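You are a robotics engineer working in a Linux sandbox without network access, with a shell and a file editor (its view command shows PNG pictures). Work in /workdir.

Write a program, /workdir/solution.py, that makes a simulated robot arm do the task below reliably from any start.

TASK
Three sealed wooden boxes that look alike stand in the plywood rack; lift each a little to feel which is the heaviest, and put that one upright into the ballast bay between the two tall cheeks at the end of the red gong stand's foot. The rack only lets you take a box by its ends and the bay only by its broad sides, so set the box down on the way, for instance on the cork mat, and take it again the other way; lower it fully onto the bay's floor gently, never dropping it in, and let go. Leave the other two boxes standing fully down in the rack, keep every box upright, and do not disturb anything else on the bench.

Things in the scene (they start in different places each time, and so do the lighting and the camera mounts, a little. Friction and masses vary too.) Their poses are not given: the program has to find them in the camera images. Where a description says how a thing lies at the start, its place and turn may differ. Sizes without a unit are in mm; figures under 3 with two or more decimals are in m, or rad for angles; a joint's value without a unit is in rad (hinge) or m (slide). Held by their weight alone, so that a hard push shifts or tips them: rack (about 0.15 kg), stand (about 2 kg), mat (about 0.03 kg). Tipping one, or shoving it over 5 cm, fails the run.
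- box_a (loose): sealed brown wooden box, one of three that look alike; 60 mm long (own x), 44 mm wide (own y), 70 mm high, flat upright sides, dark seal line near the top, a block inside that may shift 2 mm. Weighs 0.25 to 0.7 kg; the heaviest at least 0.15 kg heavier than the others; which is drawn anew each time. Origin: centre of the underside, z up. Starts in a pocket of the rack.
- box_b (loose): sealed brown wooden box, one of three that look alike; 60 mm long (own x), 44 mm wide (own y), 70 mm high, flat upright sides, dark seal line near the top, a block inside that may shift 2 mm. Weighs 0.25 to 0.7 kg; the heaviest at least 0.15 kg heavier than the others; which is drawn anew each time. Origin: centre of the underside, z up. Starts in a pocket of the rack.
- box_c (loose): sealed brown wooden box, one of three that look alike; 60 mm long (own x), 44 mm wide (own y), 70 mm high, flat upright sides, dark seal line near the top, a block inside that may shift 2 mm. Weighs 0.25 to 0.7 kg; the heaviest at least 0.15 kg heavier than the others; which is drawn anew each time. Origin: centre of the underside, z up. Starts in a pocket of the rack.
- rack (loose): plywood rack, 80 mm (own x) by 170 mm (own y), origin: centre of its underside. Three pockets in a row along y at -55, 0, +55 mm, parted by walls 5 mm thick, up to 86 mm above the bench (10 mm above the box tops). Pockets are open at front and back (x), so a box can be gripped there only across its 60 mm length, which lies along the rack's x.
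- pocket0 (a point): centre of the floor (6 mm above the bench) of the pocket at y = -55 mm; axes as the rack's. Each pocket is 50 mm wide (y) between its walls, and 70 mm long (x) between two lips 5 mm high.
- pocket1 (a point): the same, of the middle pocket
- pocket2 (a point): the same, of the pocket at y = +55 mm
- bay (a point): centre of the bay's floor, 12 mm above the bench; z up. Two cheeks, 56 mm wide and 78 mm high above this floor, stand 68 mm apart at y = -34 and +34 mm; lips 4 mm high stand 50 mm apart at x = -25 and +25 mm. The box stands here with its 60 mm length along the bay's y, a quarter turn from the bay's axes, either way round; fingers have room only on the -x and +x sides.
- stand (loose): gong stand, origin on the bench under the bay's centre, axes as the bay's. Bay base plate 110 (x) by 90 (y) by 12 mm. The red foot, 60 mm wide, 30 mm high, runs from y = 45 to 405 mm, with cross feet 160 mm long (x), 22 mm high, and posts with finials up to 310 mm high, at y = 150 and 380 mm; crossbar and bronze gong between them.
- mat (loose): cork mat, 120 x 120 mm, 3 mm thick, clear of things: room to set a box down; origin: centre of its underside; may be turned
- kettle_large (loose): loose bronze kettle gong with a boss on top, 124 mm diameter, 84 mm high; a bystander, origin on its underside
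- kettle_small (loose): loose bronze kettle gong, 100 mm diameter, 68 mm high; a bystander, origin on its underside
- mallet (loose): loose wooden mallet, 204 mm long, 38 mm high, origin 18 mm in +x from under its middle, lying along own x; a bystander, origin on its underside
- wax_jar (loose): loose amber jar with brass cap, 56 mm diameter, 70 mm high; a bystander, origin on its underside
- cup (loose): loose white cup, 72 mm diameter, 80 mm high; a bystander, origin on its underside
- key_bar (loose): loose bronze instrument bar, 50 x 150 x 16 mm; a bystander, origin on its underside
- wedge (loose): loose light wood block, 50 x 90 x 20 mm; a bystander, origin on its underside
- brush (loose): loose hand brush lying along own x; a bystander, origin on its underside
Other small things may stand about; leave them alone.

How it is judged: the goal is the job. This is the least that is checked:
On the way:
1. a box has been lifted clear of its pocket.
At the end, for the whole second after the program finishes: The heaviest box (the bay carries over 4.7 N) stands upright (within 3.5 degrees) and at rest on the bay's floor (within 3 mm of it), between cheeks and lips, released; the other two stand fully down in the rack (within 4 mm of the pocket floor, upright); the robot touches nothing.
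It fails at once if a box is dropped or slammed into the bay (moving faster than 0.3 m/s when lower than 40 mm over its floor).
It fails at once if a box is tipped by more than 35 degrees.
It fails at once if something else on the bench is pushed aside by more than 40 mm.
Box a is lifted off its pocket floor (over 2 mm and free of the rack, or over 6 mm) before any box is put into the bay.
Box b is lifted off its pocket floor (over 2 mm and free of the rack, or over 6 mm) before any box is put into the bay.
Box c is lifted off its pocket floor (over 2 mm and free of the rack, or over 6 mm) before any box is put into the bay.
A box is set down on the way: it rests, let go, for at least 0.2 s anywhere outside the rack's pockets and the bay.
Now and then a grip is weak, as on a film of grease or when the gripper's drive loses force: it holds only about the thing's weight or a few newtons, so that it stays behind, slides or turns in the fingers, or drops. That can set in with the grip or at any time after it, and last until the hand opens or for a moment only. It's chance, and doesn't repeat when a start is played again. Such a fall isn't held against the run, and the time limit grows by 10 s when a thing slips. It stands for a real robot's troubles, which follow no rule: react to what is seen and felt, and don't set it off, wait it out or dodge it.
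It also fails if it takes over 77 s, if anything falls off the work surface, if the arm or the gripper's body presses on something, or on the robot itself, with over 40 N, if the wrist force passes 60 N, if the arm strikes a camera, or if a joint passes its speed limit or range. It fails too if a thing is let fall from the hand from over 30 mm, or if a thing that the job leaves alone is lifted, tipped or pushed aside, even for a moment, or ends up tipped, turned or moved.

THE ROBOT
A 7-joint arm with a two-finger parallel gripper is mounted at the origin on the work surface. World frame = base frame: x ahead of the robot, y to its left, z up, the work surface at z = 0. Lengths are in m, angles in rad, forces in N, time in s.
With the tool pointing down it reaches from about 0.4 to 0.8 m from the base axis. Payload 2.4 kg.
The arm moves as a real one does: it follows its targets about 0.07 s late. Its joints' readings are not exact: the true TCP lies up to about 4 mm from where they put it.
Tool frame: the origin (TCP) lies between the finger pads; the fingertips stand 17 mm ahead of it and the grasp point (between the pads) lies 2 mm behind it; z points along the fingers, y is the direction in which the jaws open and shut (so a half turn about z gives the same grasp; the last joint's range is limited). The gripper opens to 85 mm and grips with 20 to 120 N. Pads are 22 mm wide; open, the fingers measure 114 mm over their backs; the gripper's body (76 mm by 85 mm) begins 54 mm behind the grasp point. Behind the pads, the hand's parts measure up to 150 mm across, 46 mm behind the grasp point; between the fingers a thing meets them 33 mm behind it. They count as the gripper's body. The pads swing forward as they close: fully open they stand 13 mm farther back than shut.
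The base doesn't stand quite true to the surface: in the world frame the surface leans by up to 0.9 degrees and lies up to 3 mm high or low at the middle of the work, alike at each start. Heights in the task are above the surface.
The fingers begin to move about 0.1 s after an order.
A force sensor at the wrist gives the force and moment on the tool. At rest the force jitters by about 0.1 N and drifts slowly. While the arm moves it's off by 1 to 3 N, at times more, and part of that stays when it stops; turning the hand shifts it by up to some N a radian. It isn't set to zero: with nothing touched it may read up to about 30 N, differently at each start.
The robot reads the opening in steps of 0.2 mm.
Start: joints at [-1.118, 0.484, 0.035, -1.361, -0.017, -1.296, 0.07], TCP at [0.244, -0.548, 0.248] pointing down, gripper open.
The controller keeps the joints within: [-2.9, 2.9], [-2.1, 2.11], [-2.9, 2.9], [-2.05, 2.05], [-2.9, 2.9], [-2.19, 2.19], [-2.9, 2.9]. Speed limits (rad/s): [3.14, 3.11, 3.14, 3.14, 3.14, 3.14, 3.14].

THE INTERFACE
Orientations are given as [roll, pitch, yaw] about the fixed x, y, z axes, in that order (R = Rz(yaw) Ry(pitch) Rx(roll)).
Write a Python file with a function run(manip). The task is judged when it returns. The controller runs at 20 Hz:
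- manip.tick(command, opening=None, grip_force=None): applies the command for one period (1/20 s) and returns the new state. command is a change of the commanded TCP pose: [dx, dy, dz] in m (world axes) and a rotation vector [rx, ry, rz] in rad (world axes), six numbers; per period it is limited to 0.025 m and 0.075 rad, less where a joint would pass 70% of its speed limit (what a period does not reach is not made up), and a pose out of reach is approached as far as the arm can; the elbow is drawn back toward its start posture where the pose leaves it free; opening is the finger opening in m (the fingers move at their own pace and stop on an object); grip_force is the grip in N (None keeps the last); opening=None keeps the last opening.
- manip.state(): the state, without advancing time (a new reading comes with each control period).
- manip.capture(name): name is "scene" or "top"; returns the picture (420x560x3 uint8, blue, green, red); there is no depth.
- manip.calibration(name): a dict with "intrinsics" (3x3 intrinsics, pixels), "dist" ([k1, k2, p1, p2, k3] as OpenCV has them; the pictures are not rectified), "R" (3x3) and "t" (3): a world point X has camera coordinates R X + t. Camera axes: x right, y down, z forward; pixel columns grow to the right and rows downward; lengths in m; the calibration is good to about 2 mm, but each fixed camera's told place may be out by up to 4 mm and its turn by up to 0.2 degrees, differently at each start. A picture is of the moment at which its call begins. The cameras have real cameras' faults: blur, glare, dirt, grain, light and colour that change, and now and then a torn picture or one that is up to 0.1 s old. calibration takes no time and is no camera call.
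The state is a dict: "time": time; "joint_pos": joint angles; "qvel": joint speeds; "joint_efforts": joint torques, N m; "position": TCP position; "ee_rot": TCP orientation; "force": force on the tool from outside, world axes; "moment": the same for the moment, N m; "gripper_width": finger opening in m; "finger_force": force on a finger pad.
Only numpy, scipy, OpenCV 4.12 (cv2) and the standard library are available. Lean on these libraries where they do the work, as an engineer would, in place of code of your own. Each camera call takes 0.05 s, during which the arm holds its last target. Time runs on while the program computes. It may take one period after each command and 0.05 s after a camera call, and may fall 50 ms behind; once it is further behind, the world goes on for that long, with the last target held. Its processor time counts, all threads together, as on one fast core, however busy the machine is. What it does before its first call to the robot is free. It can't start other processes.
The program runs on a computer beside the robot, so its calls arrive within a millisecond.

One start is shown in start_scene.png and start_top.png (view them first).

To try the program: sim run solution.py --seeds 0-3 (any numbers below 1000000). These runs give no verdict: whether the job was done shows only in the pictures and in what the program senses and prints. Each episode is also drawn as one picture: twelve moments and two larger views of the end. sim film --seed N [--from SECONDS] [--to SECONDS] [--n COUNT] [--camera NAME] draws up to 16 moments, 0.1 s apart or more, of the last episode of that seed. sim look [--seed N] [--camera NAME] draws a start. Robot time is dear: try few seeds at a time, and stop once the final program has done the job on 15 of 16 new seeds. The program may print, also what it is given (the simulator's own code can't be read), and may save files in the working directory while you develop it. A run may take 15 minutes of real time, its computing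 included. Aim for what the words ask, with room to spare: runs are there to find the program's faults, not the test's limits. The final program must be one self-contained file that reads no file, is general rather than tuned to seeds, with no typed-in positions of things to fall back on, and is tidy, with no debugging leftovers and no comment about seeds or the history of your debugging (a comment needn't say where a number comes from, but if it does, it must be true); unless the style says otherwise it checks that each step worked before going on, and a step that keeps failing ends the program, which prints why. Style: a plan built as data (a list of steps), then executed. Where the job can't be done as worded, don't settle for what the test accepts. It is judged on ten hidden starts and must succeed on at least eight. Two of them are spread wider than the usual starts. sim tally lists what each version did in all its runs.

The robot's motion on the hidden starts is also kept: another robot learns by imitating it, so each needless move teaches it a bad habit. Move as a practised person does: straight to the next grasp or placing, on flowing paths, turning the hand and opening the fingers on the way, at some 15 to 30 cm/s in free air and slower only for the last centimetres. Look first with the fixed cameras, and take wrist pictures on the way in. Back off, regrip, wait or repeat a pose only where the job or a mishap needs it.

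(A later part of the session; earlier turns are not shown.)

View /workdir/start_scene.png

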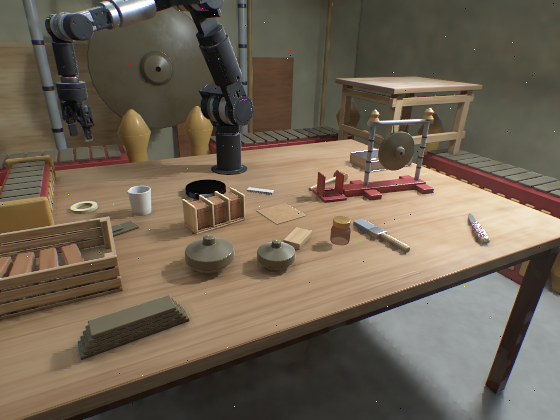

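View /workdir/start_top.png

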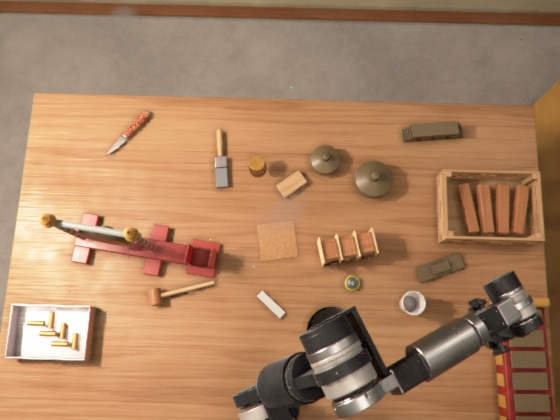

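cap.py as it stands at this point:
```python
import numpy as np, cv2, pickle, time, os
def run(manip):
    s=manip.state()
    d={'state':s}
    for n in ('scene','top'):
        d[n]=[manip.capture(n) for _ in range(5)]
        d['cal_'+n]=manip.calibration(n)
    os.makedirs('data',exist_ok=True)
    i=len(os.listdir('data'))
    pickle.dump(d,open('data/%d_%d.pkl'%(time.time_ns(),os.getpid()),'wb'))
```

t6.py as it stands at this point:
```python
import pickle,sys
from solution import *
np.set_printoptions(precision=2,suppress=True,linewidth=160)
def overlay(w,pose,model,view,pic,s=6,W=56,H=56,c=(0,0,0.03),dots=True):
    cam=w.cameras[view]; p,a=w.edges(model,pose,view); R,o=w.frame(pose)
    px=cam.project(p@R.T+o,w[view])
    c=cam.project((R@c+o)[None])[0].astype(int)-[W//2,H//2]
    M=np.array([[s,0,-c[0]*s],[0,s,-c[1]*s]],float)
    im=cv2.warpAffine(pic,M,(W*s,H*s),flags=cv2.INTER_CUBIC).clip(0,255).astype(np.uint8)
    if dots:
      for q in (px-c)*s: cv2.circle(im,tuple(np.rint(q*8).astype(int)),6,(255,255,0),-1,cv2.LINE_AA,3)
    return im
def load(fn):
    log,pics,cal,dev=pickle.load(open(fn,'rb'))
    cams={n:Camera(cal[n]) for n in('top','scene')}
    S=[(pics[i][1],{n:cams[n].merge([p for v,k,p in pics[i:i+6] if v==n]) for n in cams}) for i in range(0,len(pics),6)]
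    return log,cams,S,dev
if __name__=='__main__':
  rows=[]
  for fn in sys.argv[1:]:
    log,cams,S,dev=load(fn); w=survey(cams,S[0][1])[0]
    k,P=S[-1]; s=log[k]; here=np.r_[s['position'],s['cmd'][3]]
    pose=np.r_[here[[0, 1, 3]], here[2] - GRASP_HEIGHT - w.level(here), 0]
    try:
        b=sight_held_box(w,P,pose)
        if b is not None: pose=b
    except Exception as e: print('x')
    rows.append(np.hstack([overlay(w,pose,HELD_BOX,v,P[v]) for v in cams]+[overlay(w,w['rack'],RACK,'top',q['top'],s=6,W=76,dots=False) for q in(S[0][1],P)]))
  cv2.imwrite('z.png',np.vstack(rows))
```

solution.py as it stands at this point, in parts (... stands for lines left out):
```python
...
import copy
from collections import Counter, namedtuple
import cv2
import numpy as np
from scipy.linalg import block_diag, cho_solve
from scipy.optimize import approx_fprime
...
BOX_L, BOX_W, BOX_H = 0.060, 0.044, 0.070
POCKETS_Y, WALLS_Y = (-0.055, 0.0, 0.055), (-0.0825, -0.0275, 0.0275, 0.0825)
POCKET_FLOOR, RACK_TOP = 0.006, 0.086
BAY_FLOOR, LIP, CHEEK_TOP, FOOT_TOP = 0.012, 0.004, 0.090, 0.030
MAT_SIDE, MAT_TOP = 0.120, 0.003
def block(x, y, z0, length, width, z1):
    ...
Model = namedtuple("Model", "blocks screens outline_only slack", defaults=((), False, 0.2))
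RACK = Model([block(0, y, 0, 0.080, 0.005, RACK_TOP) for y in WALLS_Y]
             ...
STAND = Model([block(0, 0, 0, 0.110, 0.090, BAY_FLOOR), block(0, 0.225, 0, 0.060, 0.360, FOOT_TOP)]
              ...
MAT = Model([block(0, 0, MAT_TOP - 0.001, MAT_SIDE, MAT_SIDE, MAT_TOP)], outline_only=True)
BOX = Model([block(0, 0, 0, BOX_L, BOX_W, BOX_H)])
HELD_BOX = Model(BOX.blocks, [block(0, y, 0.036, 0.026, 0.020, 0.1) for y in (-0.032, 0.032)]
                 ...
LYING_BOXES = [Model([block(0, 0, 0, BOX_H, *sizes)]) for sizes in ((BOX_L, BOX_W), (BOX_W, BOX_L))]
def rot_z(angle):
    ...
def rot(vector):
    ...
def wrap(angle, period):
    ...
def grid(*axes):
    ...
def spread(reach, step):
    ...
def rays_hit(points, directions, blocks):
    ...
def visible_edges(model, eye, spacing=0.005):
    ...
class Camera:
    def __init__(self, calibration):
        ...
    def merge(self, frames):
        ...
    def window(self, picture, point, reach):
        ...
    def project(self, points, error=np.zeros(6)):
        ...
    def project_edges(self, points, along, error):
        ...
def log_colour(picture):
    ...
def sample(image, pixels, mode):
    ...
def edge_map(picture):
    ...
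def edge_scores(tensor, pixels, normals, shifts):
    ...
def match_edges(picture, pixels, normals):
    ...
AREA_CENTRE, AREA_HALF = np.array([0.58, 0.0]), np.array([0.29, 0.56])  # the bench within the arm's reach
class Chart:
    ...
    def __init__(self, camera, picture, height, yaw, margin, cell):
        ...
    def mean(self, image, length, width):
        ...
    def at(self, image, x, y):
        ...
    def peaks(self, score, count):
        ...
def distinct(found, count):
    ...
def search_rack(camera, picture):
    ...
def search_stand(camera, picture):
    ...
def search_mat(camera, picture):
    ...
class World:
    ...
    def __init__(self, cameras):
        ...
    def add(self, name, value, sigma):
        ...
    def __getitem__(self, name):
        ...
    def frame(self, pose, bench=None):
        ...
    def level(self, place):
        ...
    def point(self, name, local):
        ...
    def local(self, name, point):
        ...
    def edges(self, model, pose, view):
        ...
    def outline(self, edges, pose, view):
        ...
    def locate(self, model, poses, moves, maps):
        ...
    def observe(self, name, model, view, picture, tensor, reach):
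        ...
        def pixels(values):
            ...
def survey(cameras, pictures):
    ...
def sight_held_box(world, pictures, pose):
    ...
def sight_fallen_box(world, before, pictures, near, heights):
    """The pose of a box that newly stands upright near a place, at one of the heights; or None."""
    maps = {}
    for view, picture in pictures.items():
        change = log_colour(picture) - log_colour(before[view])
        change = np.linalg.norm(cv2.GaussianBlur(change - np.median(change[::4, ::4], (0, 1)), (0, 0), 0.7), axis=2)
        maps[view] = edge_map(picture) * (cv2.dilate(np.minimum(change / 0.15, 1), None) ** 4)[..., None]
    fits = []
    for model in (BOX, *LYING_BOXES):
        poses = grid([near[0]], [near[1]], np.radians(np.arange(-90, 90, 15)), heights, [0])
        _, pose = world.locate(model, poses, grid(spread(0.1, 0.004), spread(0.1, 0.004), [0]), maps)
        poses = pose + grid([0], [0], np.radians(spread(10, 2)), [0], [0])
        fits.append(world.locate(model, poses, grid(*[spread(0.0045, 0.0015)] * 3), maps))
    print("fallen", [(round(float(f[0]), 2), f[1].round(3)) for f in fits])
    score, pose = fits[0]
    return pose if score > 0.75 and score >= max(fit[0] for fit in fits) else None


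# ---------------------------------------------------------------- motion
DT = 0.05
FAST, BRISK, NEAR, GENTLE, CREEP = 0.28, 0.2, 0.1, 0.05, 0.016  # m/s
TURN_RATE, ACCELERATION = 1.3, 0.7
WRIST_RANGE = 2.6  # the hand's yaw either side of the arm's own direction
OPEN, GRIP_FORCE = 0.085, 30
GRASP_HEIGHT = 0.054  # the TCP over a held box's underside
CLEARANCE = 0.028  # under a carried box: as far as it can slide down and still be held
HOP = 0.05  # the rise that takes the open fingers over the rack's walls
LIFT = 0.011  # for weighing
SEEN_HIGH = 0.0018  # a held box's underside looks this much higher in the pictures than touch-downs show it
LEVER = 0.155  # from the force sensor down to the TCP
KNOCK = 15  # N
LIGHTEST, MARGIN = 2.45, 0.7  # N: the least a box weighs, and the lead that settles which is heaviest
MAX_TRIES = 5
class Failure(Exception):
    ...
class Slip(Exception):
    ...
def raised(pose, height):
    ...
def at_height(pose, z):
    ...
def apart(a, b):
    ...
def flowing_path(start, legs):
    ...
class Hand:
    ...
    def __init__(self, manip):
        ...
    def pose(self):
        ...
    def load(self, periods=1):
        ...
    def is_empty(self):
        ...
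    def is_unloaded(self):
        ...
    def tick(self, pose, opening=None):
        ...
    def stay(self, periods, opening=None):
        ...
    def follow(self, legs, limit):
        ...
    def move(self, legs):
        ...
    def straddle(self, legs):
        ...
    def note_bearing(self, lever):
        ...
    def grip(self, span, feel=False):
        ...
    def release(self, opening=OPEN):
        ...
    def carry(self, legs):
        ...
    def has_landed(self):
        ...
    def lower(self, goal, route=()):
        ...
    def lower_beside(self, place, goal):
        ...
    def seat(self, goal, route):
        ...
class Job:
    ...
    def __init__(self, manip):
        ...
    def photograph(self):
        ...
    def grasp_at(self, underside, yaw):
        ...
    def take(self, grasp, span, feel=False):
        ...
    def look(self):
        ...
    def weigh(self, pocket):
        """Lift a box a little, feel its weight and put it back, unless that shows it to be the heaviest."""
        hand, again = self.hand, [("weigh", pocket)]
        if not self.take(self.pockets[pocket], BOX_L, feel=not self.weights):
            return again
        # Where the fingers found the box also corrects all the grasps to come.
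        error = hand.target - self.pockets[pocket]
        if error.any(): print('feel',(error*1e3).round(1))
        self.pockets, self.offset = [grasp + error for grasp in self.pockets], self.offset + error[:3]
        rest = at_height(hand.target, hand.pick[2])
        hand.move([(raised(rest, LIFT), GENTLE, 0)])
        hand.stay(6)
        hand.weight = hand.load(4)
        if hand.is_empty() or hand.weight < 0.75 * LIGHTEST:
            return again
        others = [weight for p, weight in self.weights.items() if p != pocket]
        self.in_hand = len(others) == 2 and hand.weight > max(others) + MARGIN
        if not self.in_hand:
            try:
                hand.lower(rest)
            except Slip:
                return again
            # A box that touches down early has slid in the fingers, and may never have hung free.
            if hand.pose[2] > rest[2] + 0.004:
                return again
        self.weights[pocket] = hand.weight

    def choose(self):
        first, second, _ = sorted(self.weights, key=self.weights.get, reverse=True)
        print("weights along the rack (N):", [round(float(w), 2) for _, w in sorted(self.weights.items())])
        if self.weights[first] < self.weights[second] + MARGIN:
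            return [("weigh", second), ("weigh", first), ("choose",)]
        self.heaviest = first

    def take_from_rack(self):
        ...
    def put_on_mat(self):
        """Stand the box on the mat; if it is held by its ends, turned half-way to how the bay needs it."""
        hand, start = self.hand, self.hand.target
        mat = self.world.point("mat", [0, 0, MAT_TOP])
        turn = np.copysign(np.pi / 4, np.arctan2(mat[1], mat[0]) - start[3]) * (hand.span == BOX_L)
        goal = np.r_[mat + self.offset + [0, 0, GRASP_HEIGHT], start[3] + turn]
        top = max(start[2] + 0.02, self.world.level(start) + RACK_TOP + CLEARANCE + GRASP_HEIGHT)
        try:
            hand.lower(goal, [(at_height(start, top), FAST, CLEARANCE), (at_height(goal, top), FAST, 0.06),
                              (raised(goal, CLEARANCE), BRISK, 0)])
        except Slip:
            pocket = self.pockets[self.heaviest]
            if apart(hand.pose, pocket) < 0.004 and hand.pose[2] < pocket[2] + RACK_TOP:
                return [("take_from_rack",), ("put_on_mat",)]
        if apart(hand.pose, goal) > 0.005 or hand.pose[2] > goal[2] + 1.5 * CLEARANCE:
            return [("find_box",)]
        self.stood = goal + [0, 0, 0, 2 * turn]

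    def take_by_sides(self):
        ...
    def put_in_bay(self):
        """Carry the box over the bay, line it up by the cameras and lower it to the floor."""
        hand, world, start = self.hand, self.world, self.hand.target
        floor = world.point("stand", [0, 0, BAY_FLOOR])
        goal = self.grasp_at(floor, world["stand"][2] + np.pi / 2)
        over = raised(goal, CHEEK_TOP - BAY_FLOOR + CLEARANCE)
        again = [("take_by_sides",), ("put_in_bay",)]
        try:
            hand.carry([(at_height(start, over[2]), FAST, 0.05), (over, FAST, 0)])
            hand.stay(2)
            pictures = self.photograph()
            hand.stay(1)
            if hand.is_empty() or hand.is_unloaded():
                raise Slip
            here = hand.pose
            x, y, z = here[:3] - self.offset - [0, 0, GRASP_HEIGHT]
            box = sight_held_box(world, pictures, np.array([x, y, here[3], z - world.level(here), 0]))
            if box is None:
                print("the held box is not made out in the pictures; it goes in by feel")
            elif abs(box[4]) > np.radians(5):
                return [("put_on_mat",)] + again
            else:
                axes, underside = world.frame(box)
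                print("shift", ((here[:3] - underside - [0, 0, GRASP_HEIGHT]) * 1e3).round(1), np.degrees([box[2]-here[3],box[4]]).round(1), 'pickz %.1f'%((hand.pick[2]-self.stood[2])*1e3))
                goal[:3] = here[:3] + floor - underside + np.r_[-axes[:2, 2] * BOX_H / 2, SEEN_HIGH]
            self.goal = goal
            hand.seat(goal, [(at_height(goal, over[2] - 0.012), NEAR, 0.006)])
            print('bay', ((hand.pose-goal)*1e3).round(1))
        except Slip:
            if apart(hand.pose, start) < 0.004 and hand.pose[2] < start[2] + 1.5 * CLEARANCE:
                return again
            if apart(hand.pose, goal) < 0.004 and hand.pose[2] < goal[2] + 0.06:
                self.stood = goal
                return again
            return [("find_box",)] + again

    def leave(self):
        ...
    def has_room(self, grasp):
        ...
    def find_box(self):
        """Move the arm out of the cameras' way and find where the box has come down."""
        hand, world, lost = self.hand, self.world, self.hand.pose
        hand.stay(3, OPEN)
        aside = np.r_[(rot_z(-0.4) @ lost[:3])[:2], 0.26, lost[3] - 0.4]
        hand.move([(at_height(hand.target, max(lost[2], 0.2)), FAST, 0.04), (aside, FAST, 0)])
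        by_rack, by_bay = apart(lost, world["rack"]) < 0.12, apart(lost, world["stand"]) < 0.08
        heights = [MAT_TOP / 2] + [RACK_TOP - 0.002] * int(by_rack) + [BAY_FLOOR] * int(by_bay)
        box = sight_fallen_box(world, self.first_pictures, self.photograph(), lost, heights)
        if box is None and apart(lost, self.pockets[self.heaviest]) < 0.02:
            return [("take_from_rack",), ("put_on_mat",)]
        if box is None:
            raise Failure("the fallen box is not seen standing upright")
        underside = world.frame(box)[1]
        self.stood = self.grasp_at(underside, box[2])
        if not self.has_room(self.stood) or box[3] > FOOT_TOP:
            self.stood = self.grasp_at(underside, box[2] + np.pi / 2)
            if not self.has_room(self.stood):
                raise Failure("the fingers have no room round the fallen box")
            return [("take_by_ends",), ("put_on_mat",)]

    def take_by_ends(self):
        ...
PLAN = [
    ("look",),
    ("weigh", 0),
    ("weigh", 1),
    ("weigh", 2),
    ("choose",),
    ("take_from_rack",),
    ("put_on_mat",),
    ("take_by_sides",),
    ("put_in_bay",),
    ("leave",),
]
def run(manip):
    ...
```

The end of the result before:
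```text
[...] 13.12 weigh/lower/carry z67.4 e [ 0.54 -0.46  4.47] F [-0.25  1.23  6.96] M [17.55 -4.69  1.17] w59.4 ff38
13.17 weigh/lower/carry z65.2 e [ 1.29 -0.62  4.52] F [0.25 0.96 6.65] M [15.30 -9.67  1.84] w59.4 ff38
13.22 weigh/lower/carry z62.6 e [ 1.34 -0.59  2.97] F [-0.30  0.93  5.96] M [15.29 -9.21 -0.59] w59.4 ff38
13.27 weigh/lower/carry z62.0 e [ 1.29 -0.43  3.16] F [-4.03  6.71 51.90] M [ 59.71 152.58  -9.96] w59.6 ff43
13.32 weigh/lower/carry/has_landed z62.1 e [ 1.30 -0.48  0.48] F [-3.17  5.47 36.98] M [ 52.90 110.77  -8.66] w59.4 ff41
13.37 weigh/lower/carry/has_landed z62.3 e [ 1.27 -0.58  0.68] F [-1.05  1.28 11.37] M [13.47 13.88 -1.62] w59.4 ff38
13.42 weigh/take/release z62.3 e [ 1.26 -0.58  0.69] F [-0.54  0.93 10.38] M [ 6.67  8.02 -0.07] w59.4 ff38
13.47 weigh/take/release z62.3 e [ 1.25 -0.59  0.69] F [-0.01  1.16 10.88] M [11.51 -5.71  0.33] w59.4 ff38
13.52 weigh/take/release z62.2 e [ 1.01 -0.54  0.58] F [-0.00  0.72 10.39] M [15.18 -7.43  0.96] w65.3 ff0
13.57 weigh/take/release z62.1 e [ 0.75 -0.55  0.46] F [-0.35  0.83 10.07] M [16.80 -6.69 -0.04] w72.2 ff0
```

```bash
cd /workdir; python3 - <<'E'
s=open('solution.py').read()
def rep(a,b):
    global s
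    assert a in s,a
    s=s.replace(a,b)
rep("0.28, 0.2, 0.1, 0.05, 0.016","0.28, 0.21, 0.1, 0.038, 0.016")
rep("hand.move([(raised(rest, LIFT), GENTLE, 0)])","hand.move([(raised(rest, LIFT), NEAR / 2, 0)])")
rep("[(at_height(start, top), FAST, CLEARANCE), (at_height(goal, top), FAST, 0.06),","[(at_height(start, top), BRISK, CLEARANCE), (at_height(goal, top), BRISK, 0.06),")
rep("hand.carry([(at_height(start, over[2]), FAST, 0.05), (over, FAST, 0)])","hand.carry([(at_height(start, over[2]), BRISK, 0.05), (over, BRISK, 0)])")
rep('''            self.goal = goal
            hand.seat(goal, [(at_height(goal, over[2] - 0.012), NEAR, 0.006)])
''','''            self.goal = goal
            mouth = raised(goal, CHEEK_TOP - BAY_FLOOR)
            hand.seat(goal, [(raised(mouth, 0.014), NEAR, 0.006), (raised(mouth, 0.006), NEAR, 0),
                             (raised(mouth, -0.008), GENTLE, 0), (raised(goal, CLEARANCE), NEAR, 0)])
''')
rep('''            if apart(hand.pose, start) < 0.004 and hand.pose[2] < start[2] + 1.5 * CLEARANCE:
                return again
            if apart(hand.pose, goal) < 0.004 and hand.pose[2] < goal[2] + 0.06:
                self.stood = goal
                return again
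            return [("find_box",)] + again
''','''            if apart(hand.pose, goal) < 0.015 and hand.pose[2] < goal[2] + 0.07:
                self.stood = at_height(hand.target, floor[2] + GRASP_HEIGHT)
            elif apart(hand.pose, start) > 0.004 or hand.pose[2] > start[2] + 2 * CLEARANCE:
                return [("find_box",)] + again
            return again
        # A box that stops far short has slid or turned in the fingers since the pictures were taken.
        if hand.pose[2] > goal[2] + 2 * LIP:
            return [("put_in_bay",)]
''')
rep('''            return [("weigh", second), ("weigh", first), ("choose",)]''','''            del self.weights[first], self.weights[second]
            return [("weigh", second), ("weigh", first), ("choose",)]''')
rep("grid(spread(0.1, 0.004), spread(0.1, 0.004), [0])","grid(spread(0.13, 0.004), spread(0.13, 0.004), [0])")
rep("score > 0.75 and","score > 0.9 and")
rep('''        if box is None and apart(lost, self.pockets[self.heaviest]) < 0.02:
            return''','''        pocket = self.pockets[self.heaviest]
        if apart(lost if box is None else box, pocket) < 0.025 and (box is None or box[3] < FOOT_TOP):
            hand.move([(raised(pocket, 0.11), FAST, 0), (raised(pocket, HOP), GENTLE, 0)])
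            return''')
open('solution.py','w').write(s)
E
mkdir -p d2; cat > cap.py <<'E'
import pickle,time,os
def run(manip):
    fr=[(n,0,manip.capture(n)) for _ in range(3) for n in('top','scene')]
    fn='d2/%d_%d.pkl'%(time.time_ns(),os.getpid())
    pickle.dump(([],fr,{n:manip.calibration(n) for n in('top','scene')},None),open(fn,'wb')); print(fn)
E
sim run cap.py --seeds 100-147 > cap.log; cat > t7.py <<'E'
from t6 import *
import re,solution
L=re.findall(r'seed (\d+): ran.*?(d2/\S+)',open('cap.log').read(),re.S)
_loc=World.locate; SC=[]
def loc(s,*a): r=_loc(s,*a); SC.append(round(float(r[0]),2)); return r
World.locate=loc
ims=[]
for sd,fn in L:
    SC.clear(); log,cams,S,_=load(fn); P=S[0][1]; w,miss=survey(cams,P)
    print(sd,miss,SC,*[w[n] for n in('stand','mat','rack') if n in w.slots],'bias %.2f'%max(np.abs(w[k]).max() for k in w.slots if type(k)==tuple),'z%.1f'%(w['bench'][0]*1e3))
    if not miss:
        im=np.hstack([overlay(w,w[n],m,v,P[v],s=2,W=W,H=66) for n,m,v,W in(('stand',STAND,'top',60),('mat',MAT,'top',66),('rack',RACK,'top',76),('rack',RACK,'scene',76))])
        cv2.putText(im,sd,(2,14),0,.5,(255,255,255)); ims.append(im)
while len(ims)%3: ims.append(ims[0]*0)
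cv2.imwrite('z.png',np.vstack([np.hstack(ims[i:i+3]) for i in range(0,len(ims),3)]))
E
python3 t7.py
```

View /workdir/z.png

```text
100 None [1.08, 1.1, 0.76, 0.78, 1.0, 0.98, 0.88, 0.78] [ 0.49  0.26 -0.05] [ 0.59  0.12 -0.03] [ 0.53 -0.12 -0.24] bias 0.45 z-2.4
101 None [1.05, 1.49, 0.82, 0.93, 1.1, 1.0, 0.96, 0.82] [ 0.47  0.19 -0.18] [ 0.59  0.02 -0.23] [ 0.55 -0.19  0.  ] bias 0.19 z-3.2
102 None [1.05, 1.23, 0.87, 0.72, 1.1, 1.1, 0.84, 0.84] [ 0.53  0.33 -0.15] [ 0.51  0.09 -0.16] [ 0.59 -0.12 -0.1 ] bias 0.20 z-0.7
103 None [1.05, 1.55, 0.92, 0.8, 1.11, 1.02, 0.9, 0.74] [ 0.59  0.29 -0.14] [ 0.52 -0.06  0.09] [ 0.47 -0.34  0.18] bias 0.29 z-3.0
104 None [1.04, 1.18, 0.77, 0.76, 1.08, 1.03, 0.96, 0.88] [ 0.54  0.27 -0.14] [0.47 0.04 0.31] [ 0.51 -0.26 -0.19] bias 0.46 z-3.9
105 None [1.09, 1.32, 0.82, 0.79, 1.12, 1.0, 0.97, 0.72] [ 0.42  0.14 -0.05] [ 0.41 -0.11  0.17] [ 0.64 -0.17 -0.  ] bias 0.15 z-2.5
106 None [1.01, 1.36, 0.82, 0.84, 1.08, 1.08, 0.88, 0.71] [ 0.49  0.13 -0.03] [ 0.46 -0.02 -0.18] [ 0.56 -0.33 -0.01] bias 0.30 z-1.7
107 None [1.02, 1.1, 0.79, 0.78, 0.97, 1.12, 0.88, 0.9] [ 0.66  0.21 -0.16] [ 0.51 -0.09 -0.12] [ 0.66 -0.14  0.12] bias 0.30 z-3.9
108 None [1.04, 1.48, 0.75, 0.81, 1.09, 1.09, 0.82, 0.73] [0.48 0.23 0.06] [ 0.43  0.   -0.12] [ 0.67 -0.18 -0.07] bias 0.31 z-2.0
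109 None [1.02, 1.15, 0.84, 0.75, 1.01, 0.99, 0.9, 0.78] [ 0.48  0.34 -0.1 ] [0.6  0.08 0.41] [ 0.63 -0.19 -0.07] bias 0.28 z-2.6
110 None [1.05, 1.25, 0.77, 0.66, 1.11, 0.99, 0.93, 0.74] [0.66 0.11 0.02] [0.45 0.09 0.03] [ 0.55 -0.34 -0.  ] bias 0.32 z-4.7
111 None [1.04, 1.35, 0.79, 0.68, 1.11, 1.04, 0.92, 0.86] [ 0.6   0.28 -0.1 ] [ 0.47 -0.02  0.06] [ 0.4  -0.22  0.07] bias 0.18 z-2.0
112 None [1.0, 1.09, 1.01, 0.78, 1.08, 1.09, 0.95, 0.92] [ 0.56  0.18 -0.01] [0.52 0.03 0.03] [ 0.65 -0.25 -0.22] bias 0.29 z-1.8
113 None [1.03, 1.5, 0.75, 0.75, 1.13, 1.03, 0.99, 0.7] [0.58 0.3  0.06] [0.48 0.12 0.2 ] [ 0.54 -0.34  0.06] bias 0.20 z-1.0
114 None [1.0, 1.26, 0.82, 0.71, 1.05, 0.96, 0.95, 0.84] [0.58 0.22 0.01] [0.56 0.05 0.59] [ 0.61 -0.27  0.11] bias 0.12 z-0.9
115 None [0.97, 0.81, 1.05, 0.68, 1.07, 0.95, 1.02, 0.79] [ 0.59  0.29 -0.2 ] [0.45 0.04 0.2 ] [ 0.46 -0.17  0.16] bias 0.48 z-1.3
116 None [1.01, 1.52, 0.74, 0.89, 1.09, 1.05, 0.88, 0.76] [0.45 0.28 0.14] [ 0.6   0.1  -0.18] [ 0.62 -0.12  0.23] bias 0.20 z-4.6
117 None [1.04, 1.07, 0.86, 0.73, 1.08, 1.05, 0.89, 0.82] [ 0.5   0.27 -0.19] [ 0.48  0.08 -0.02] [ 0.47 -0.25 -0.08] bias 0.37 z-0.1
118 None [1.0, 1.28, 0.86, 1.0, 1.08, 0.97, 0.92, 0.77] [0.6  0.09 0.06] [ 0.51 -0.1   0.18] [ 0.63 -0.29 -0.15] bias 0.29 z-3.9
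119 None [1.07, 1.4, 0.74, 0.71, 1.06, 1.04, 0.88, 0.73] [0.48 0.21 0.06] [ 0.53 -0.04 -0.23] [ 0.46 -0.27 -0.17] bias 0.53 z-2.7
120 None [1.0, 1.42, 0.79, 1.02, 1.09, 1.02, 1.0, 0.85] [0.55 0.32 0.04] [ 0.48 -0.01 -0.49] [ 0.48 -0.28  0.08] bias 0.19 z-2.4
121 None [1.03, 1.21, 0.71, 0.87, 1.09, 1.09, 0.93, 0.83] [ 0.44  0.26 -0.2 ] [0.46 0.01 0.14] [ 0.52 -0.24 -0.24] bias 0.28 z-0.6
122 None [0.99, 1.43, 0.78, 0.69, 1.08, 1.08, 0.88, 0.86] [ 0.55  0.25 -0.09] [ 0.55 -0.02 -0.05] [ 0.66 -0.22 -0.14] bias 0.27 z-2.9
123 None [1.01, 1.47, 0.83, 0.75, 0.97, 1.06, 0.84, 0.98] [ 0.57  0.25 -0.01] [ 0.47 -0.11  0.09] [ 0.58 -0.37 -0.17] bias 0.16 z-0.6
124 None [1.01, 1.02, 0.76, 0.79, 1.11, 0.99, 0.97, 0.7] [ 0.48  0.18 -0.15] [0.57 0.07 0.33] [ 0.67 -0.11  0.13] bias 0.25 z-1.5
125 None [0.97, 1.3, 0.94, 0.78, 1.11, 1.05, 0.94, 0.73] [0.53 0.22 0.11] [0.5  0.07 0.14] [ 0.58 -0.17 -0.16] bias 0.14 z-2.5
126 None [1.03, 1.31, 0.85, 0.67, 1.11, 1.11, 0.84, 0.86] [0.62 0.26 0.16] [0.45 0.08 0.18] [ 0.38 -0.29  0.24] bias 0.22 z-1.8
127 None [0.93, 1.35, 0.75, 0.69, 1.06, 0.93, 0.93, 0.8] [ 0.67  0.22 -0.11] [ 0.5   0.03 -0.25] [ 0.54 -0.37  0.2 ] bias 0.36 z-0.1
128 None [1.06, 1.2, 0.87, 0.81, 1.06, 0.92, 0.99, 0.8] [ 0.44  0.2  -0.11] [ 0.44 -0.06  0.12] [ 0.49 -0.29 -0.06] bias 0.17 z-2.2
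129 None [1.0, 1.36, 0.86, 0.86, 1.12, 0.99, 0.94, 0.77] [ 0.63  0.27 -0.18] [0.63 0.06 0.28] [ 0.62 -0.2   0.2 ] bias 0.19 z-1.5
130 None [1.05, 1.26, 0.81, 0.76, 1.1, 1.03, 0.96, 0.84] [ 0.47  0.13 -0.15] [ 0.47 -0.04 -0.6 ] [ 0.6  -0.28 -0.04] bias 0.17 z-1.9
131 None [1.02, 1.34, 0.87, 0.71, 1.12, 1.13, 0.83, 0.85] [0.5  0.28 0.12] [0.41 0.12 0.08] [ 0.52 -0.14 -0.18] bias 0.24 z-3.6
132 None [1.07, 1.49, 0.76, 0.77, 1.11, 1.09, 0.95, 0.85] [0.64 0.29 0.  ] [0.58 0.09 0.24] [ 0.63 -0.14  0.19] bias 0.26 z-2.7
133 None [1.03, 1.11, 0.81, 0.77, 1.11, 1.11, 0.84, 0.84] [0.49 0.35 0.16] [0.46 0.04 0.32] [ 0.59 -0.12  0.04] bias 0.14 z-2.9
134 None [0.97, 1.19, 0.86, 0.92, 1.04, 0.94, 0.92, 0.79] [0.63 0.29 0.17] [0.62 0.03 0.25] [ 0.52 -0.17  0.2 ] bias 0.44 z-1.9
135 None [0.99, 1.57, 0.8, 0.89, 1.09, 0.93, 1.08, 0.84] [0.63 0.26 0.2 ] [ 0.49 -0.02  0.09] [ 0.47 -0.2   0.24] bias 0.25 z-1.3
136 None [1.08, 1.44, 0.79, 0.65, 1.12, 0.92, 1.1, 0.85] [0.44 0.25 0.1 ] [ 0.42 -0.07 -0.41] [ 0.43 -0.36 -0.07] bias 0.15 z-1.6
137 None [0.99, 1.22, 0.79, 0.77, 1.07, 0.99, 0.94, 0.83] [ 0.63  0.24 -0.19] [0.49 0.08 0.11] [ 0.62 -0.25  0.07] bias 0.17 z-2.2
138 None [1.02, 1.14, 0.86, 0.75, 1.08, 0.98, 0.89, 0.86] [0.55 0.07 0.16] [ 0.56 -0.1  -0.04] [ 0.43 -0.19  0.23] bias 0.18 z-1.9
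139 None [1.03, 1.24, 0.79, 0.86, 1.06, 1.07, 0.85, 0.83] [0.67 0.12 0.11] [ 0.52  0.12 -0.03] [ 0.64 -0.25 -0.22] bias 0.30 z-1.4
140 None [1.05, 1.63, 0.8, 0.76, 1.11, 1.03, 1.03, 0.87] [ 0.47  0.34 -0.07] [0.6  0.08 0.07] [ 0.52 -0.18 -0.14] bias 0.28 z-2.5
141 None [1.06, 1.53, 0.77, 0.73, 1.1, 1.09, 0.88, 0.81] [ 0.45  0.16 -0.15] [ 0.6   0.11 -0.18] [ 0.6  -0.27 -0.17] bias 0.25 z-3.8
142 None [1.01, 1.23, 0.84, 0.73, 1.05, 1.0, 0.92, 0.77] [0.57 0.36 0.08] [ 0.64 -0.06  0.34] [ 0.46 -0.34  0.23] bias 0.25 z-2.3
143 None [1.1, 1.28, 0.72, 0.8, 1.09, 1.05, 0.87, 0.82] [0.4  0.23 0.01] [ 0.45 -0.03 -0.52] [ 0.55 -0.19 -0.19] bias 0.24 z-1.9
144 None [0.97, 1.37, 0.77, 0.92, 1.12, 1.01, 1.05, 0.78] [ 0.61  0.26 -0.  ] [ 0.42 -0.   -0.26] [ 0.63 -0.28 -0.2 ] bias 0.17 z-4.2
145 None [0.97, 1.56, 0.78, 0.78, 1.09, 1.1, 1.0, 0.85] [0.64 0.25 0.14] [ 0.59 -0.08 -0.57] [ 0.5  -0.27 -0.14] bias 0.20 z-3.5
146 None [1.07, 1.18, 0.77, 0.8, 1.09, 1.0, 0.97, 0.88] [ 0.53  0.31 -0.15] [ 0.47  0.02 -0.43] [ 0.58 -0.18 -0.08] bias 0.21 z-0.9
147 None [1.0, 1.56, 0.79, 0.87, 1.09, 1.09, 0.96, 0.79] [ 0.57  0.31 -0.04] [0.48 0.06 0.39] [ 0.57 -0.17  0.03] bias 0.19 z-2.8
```

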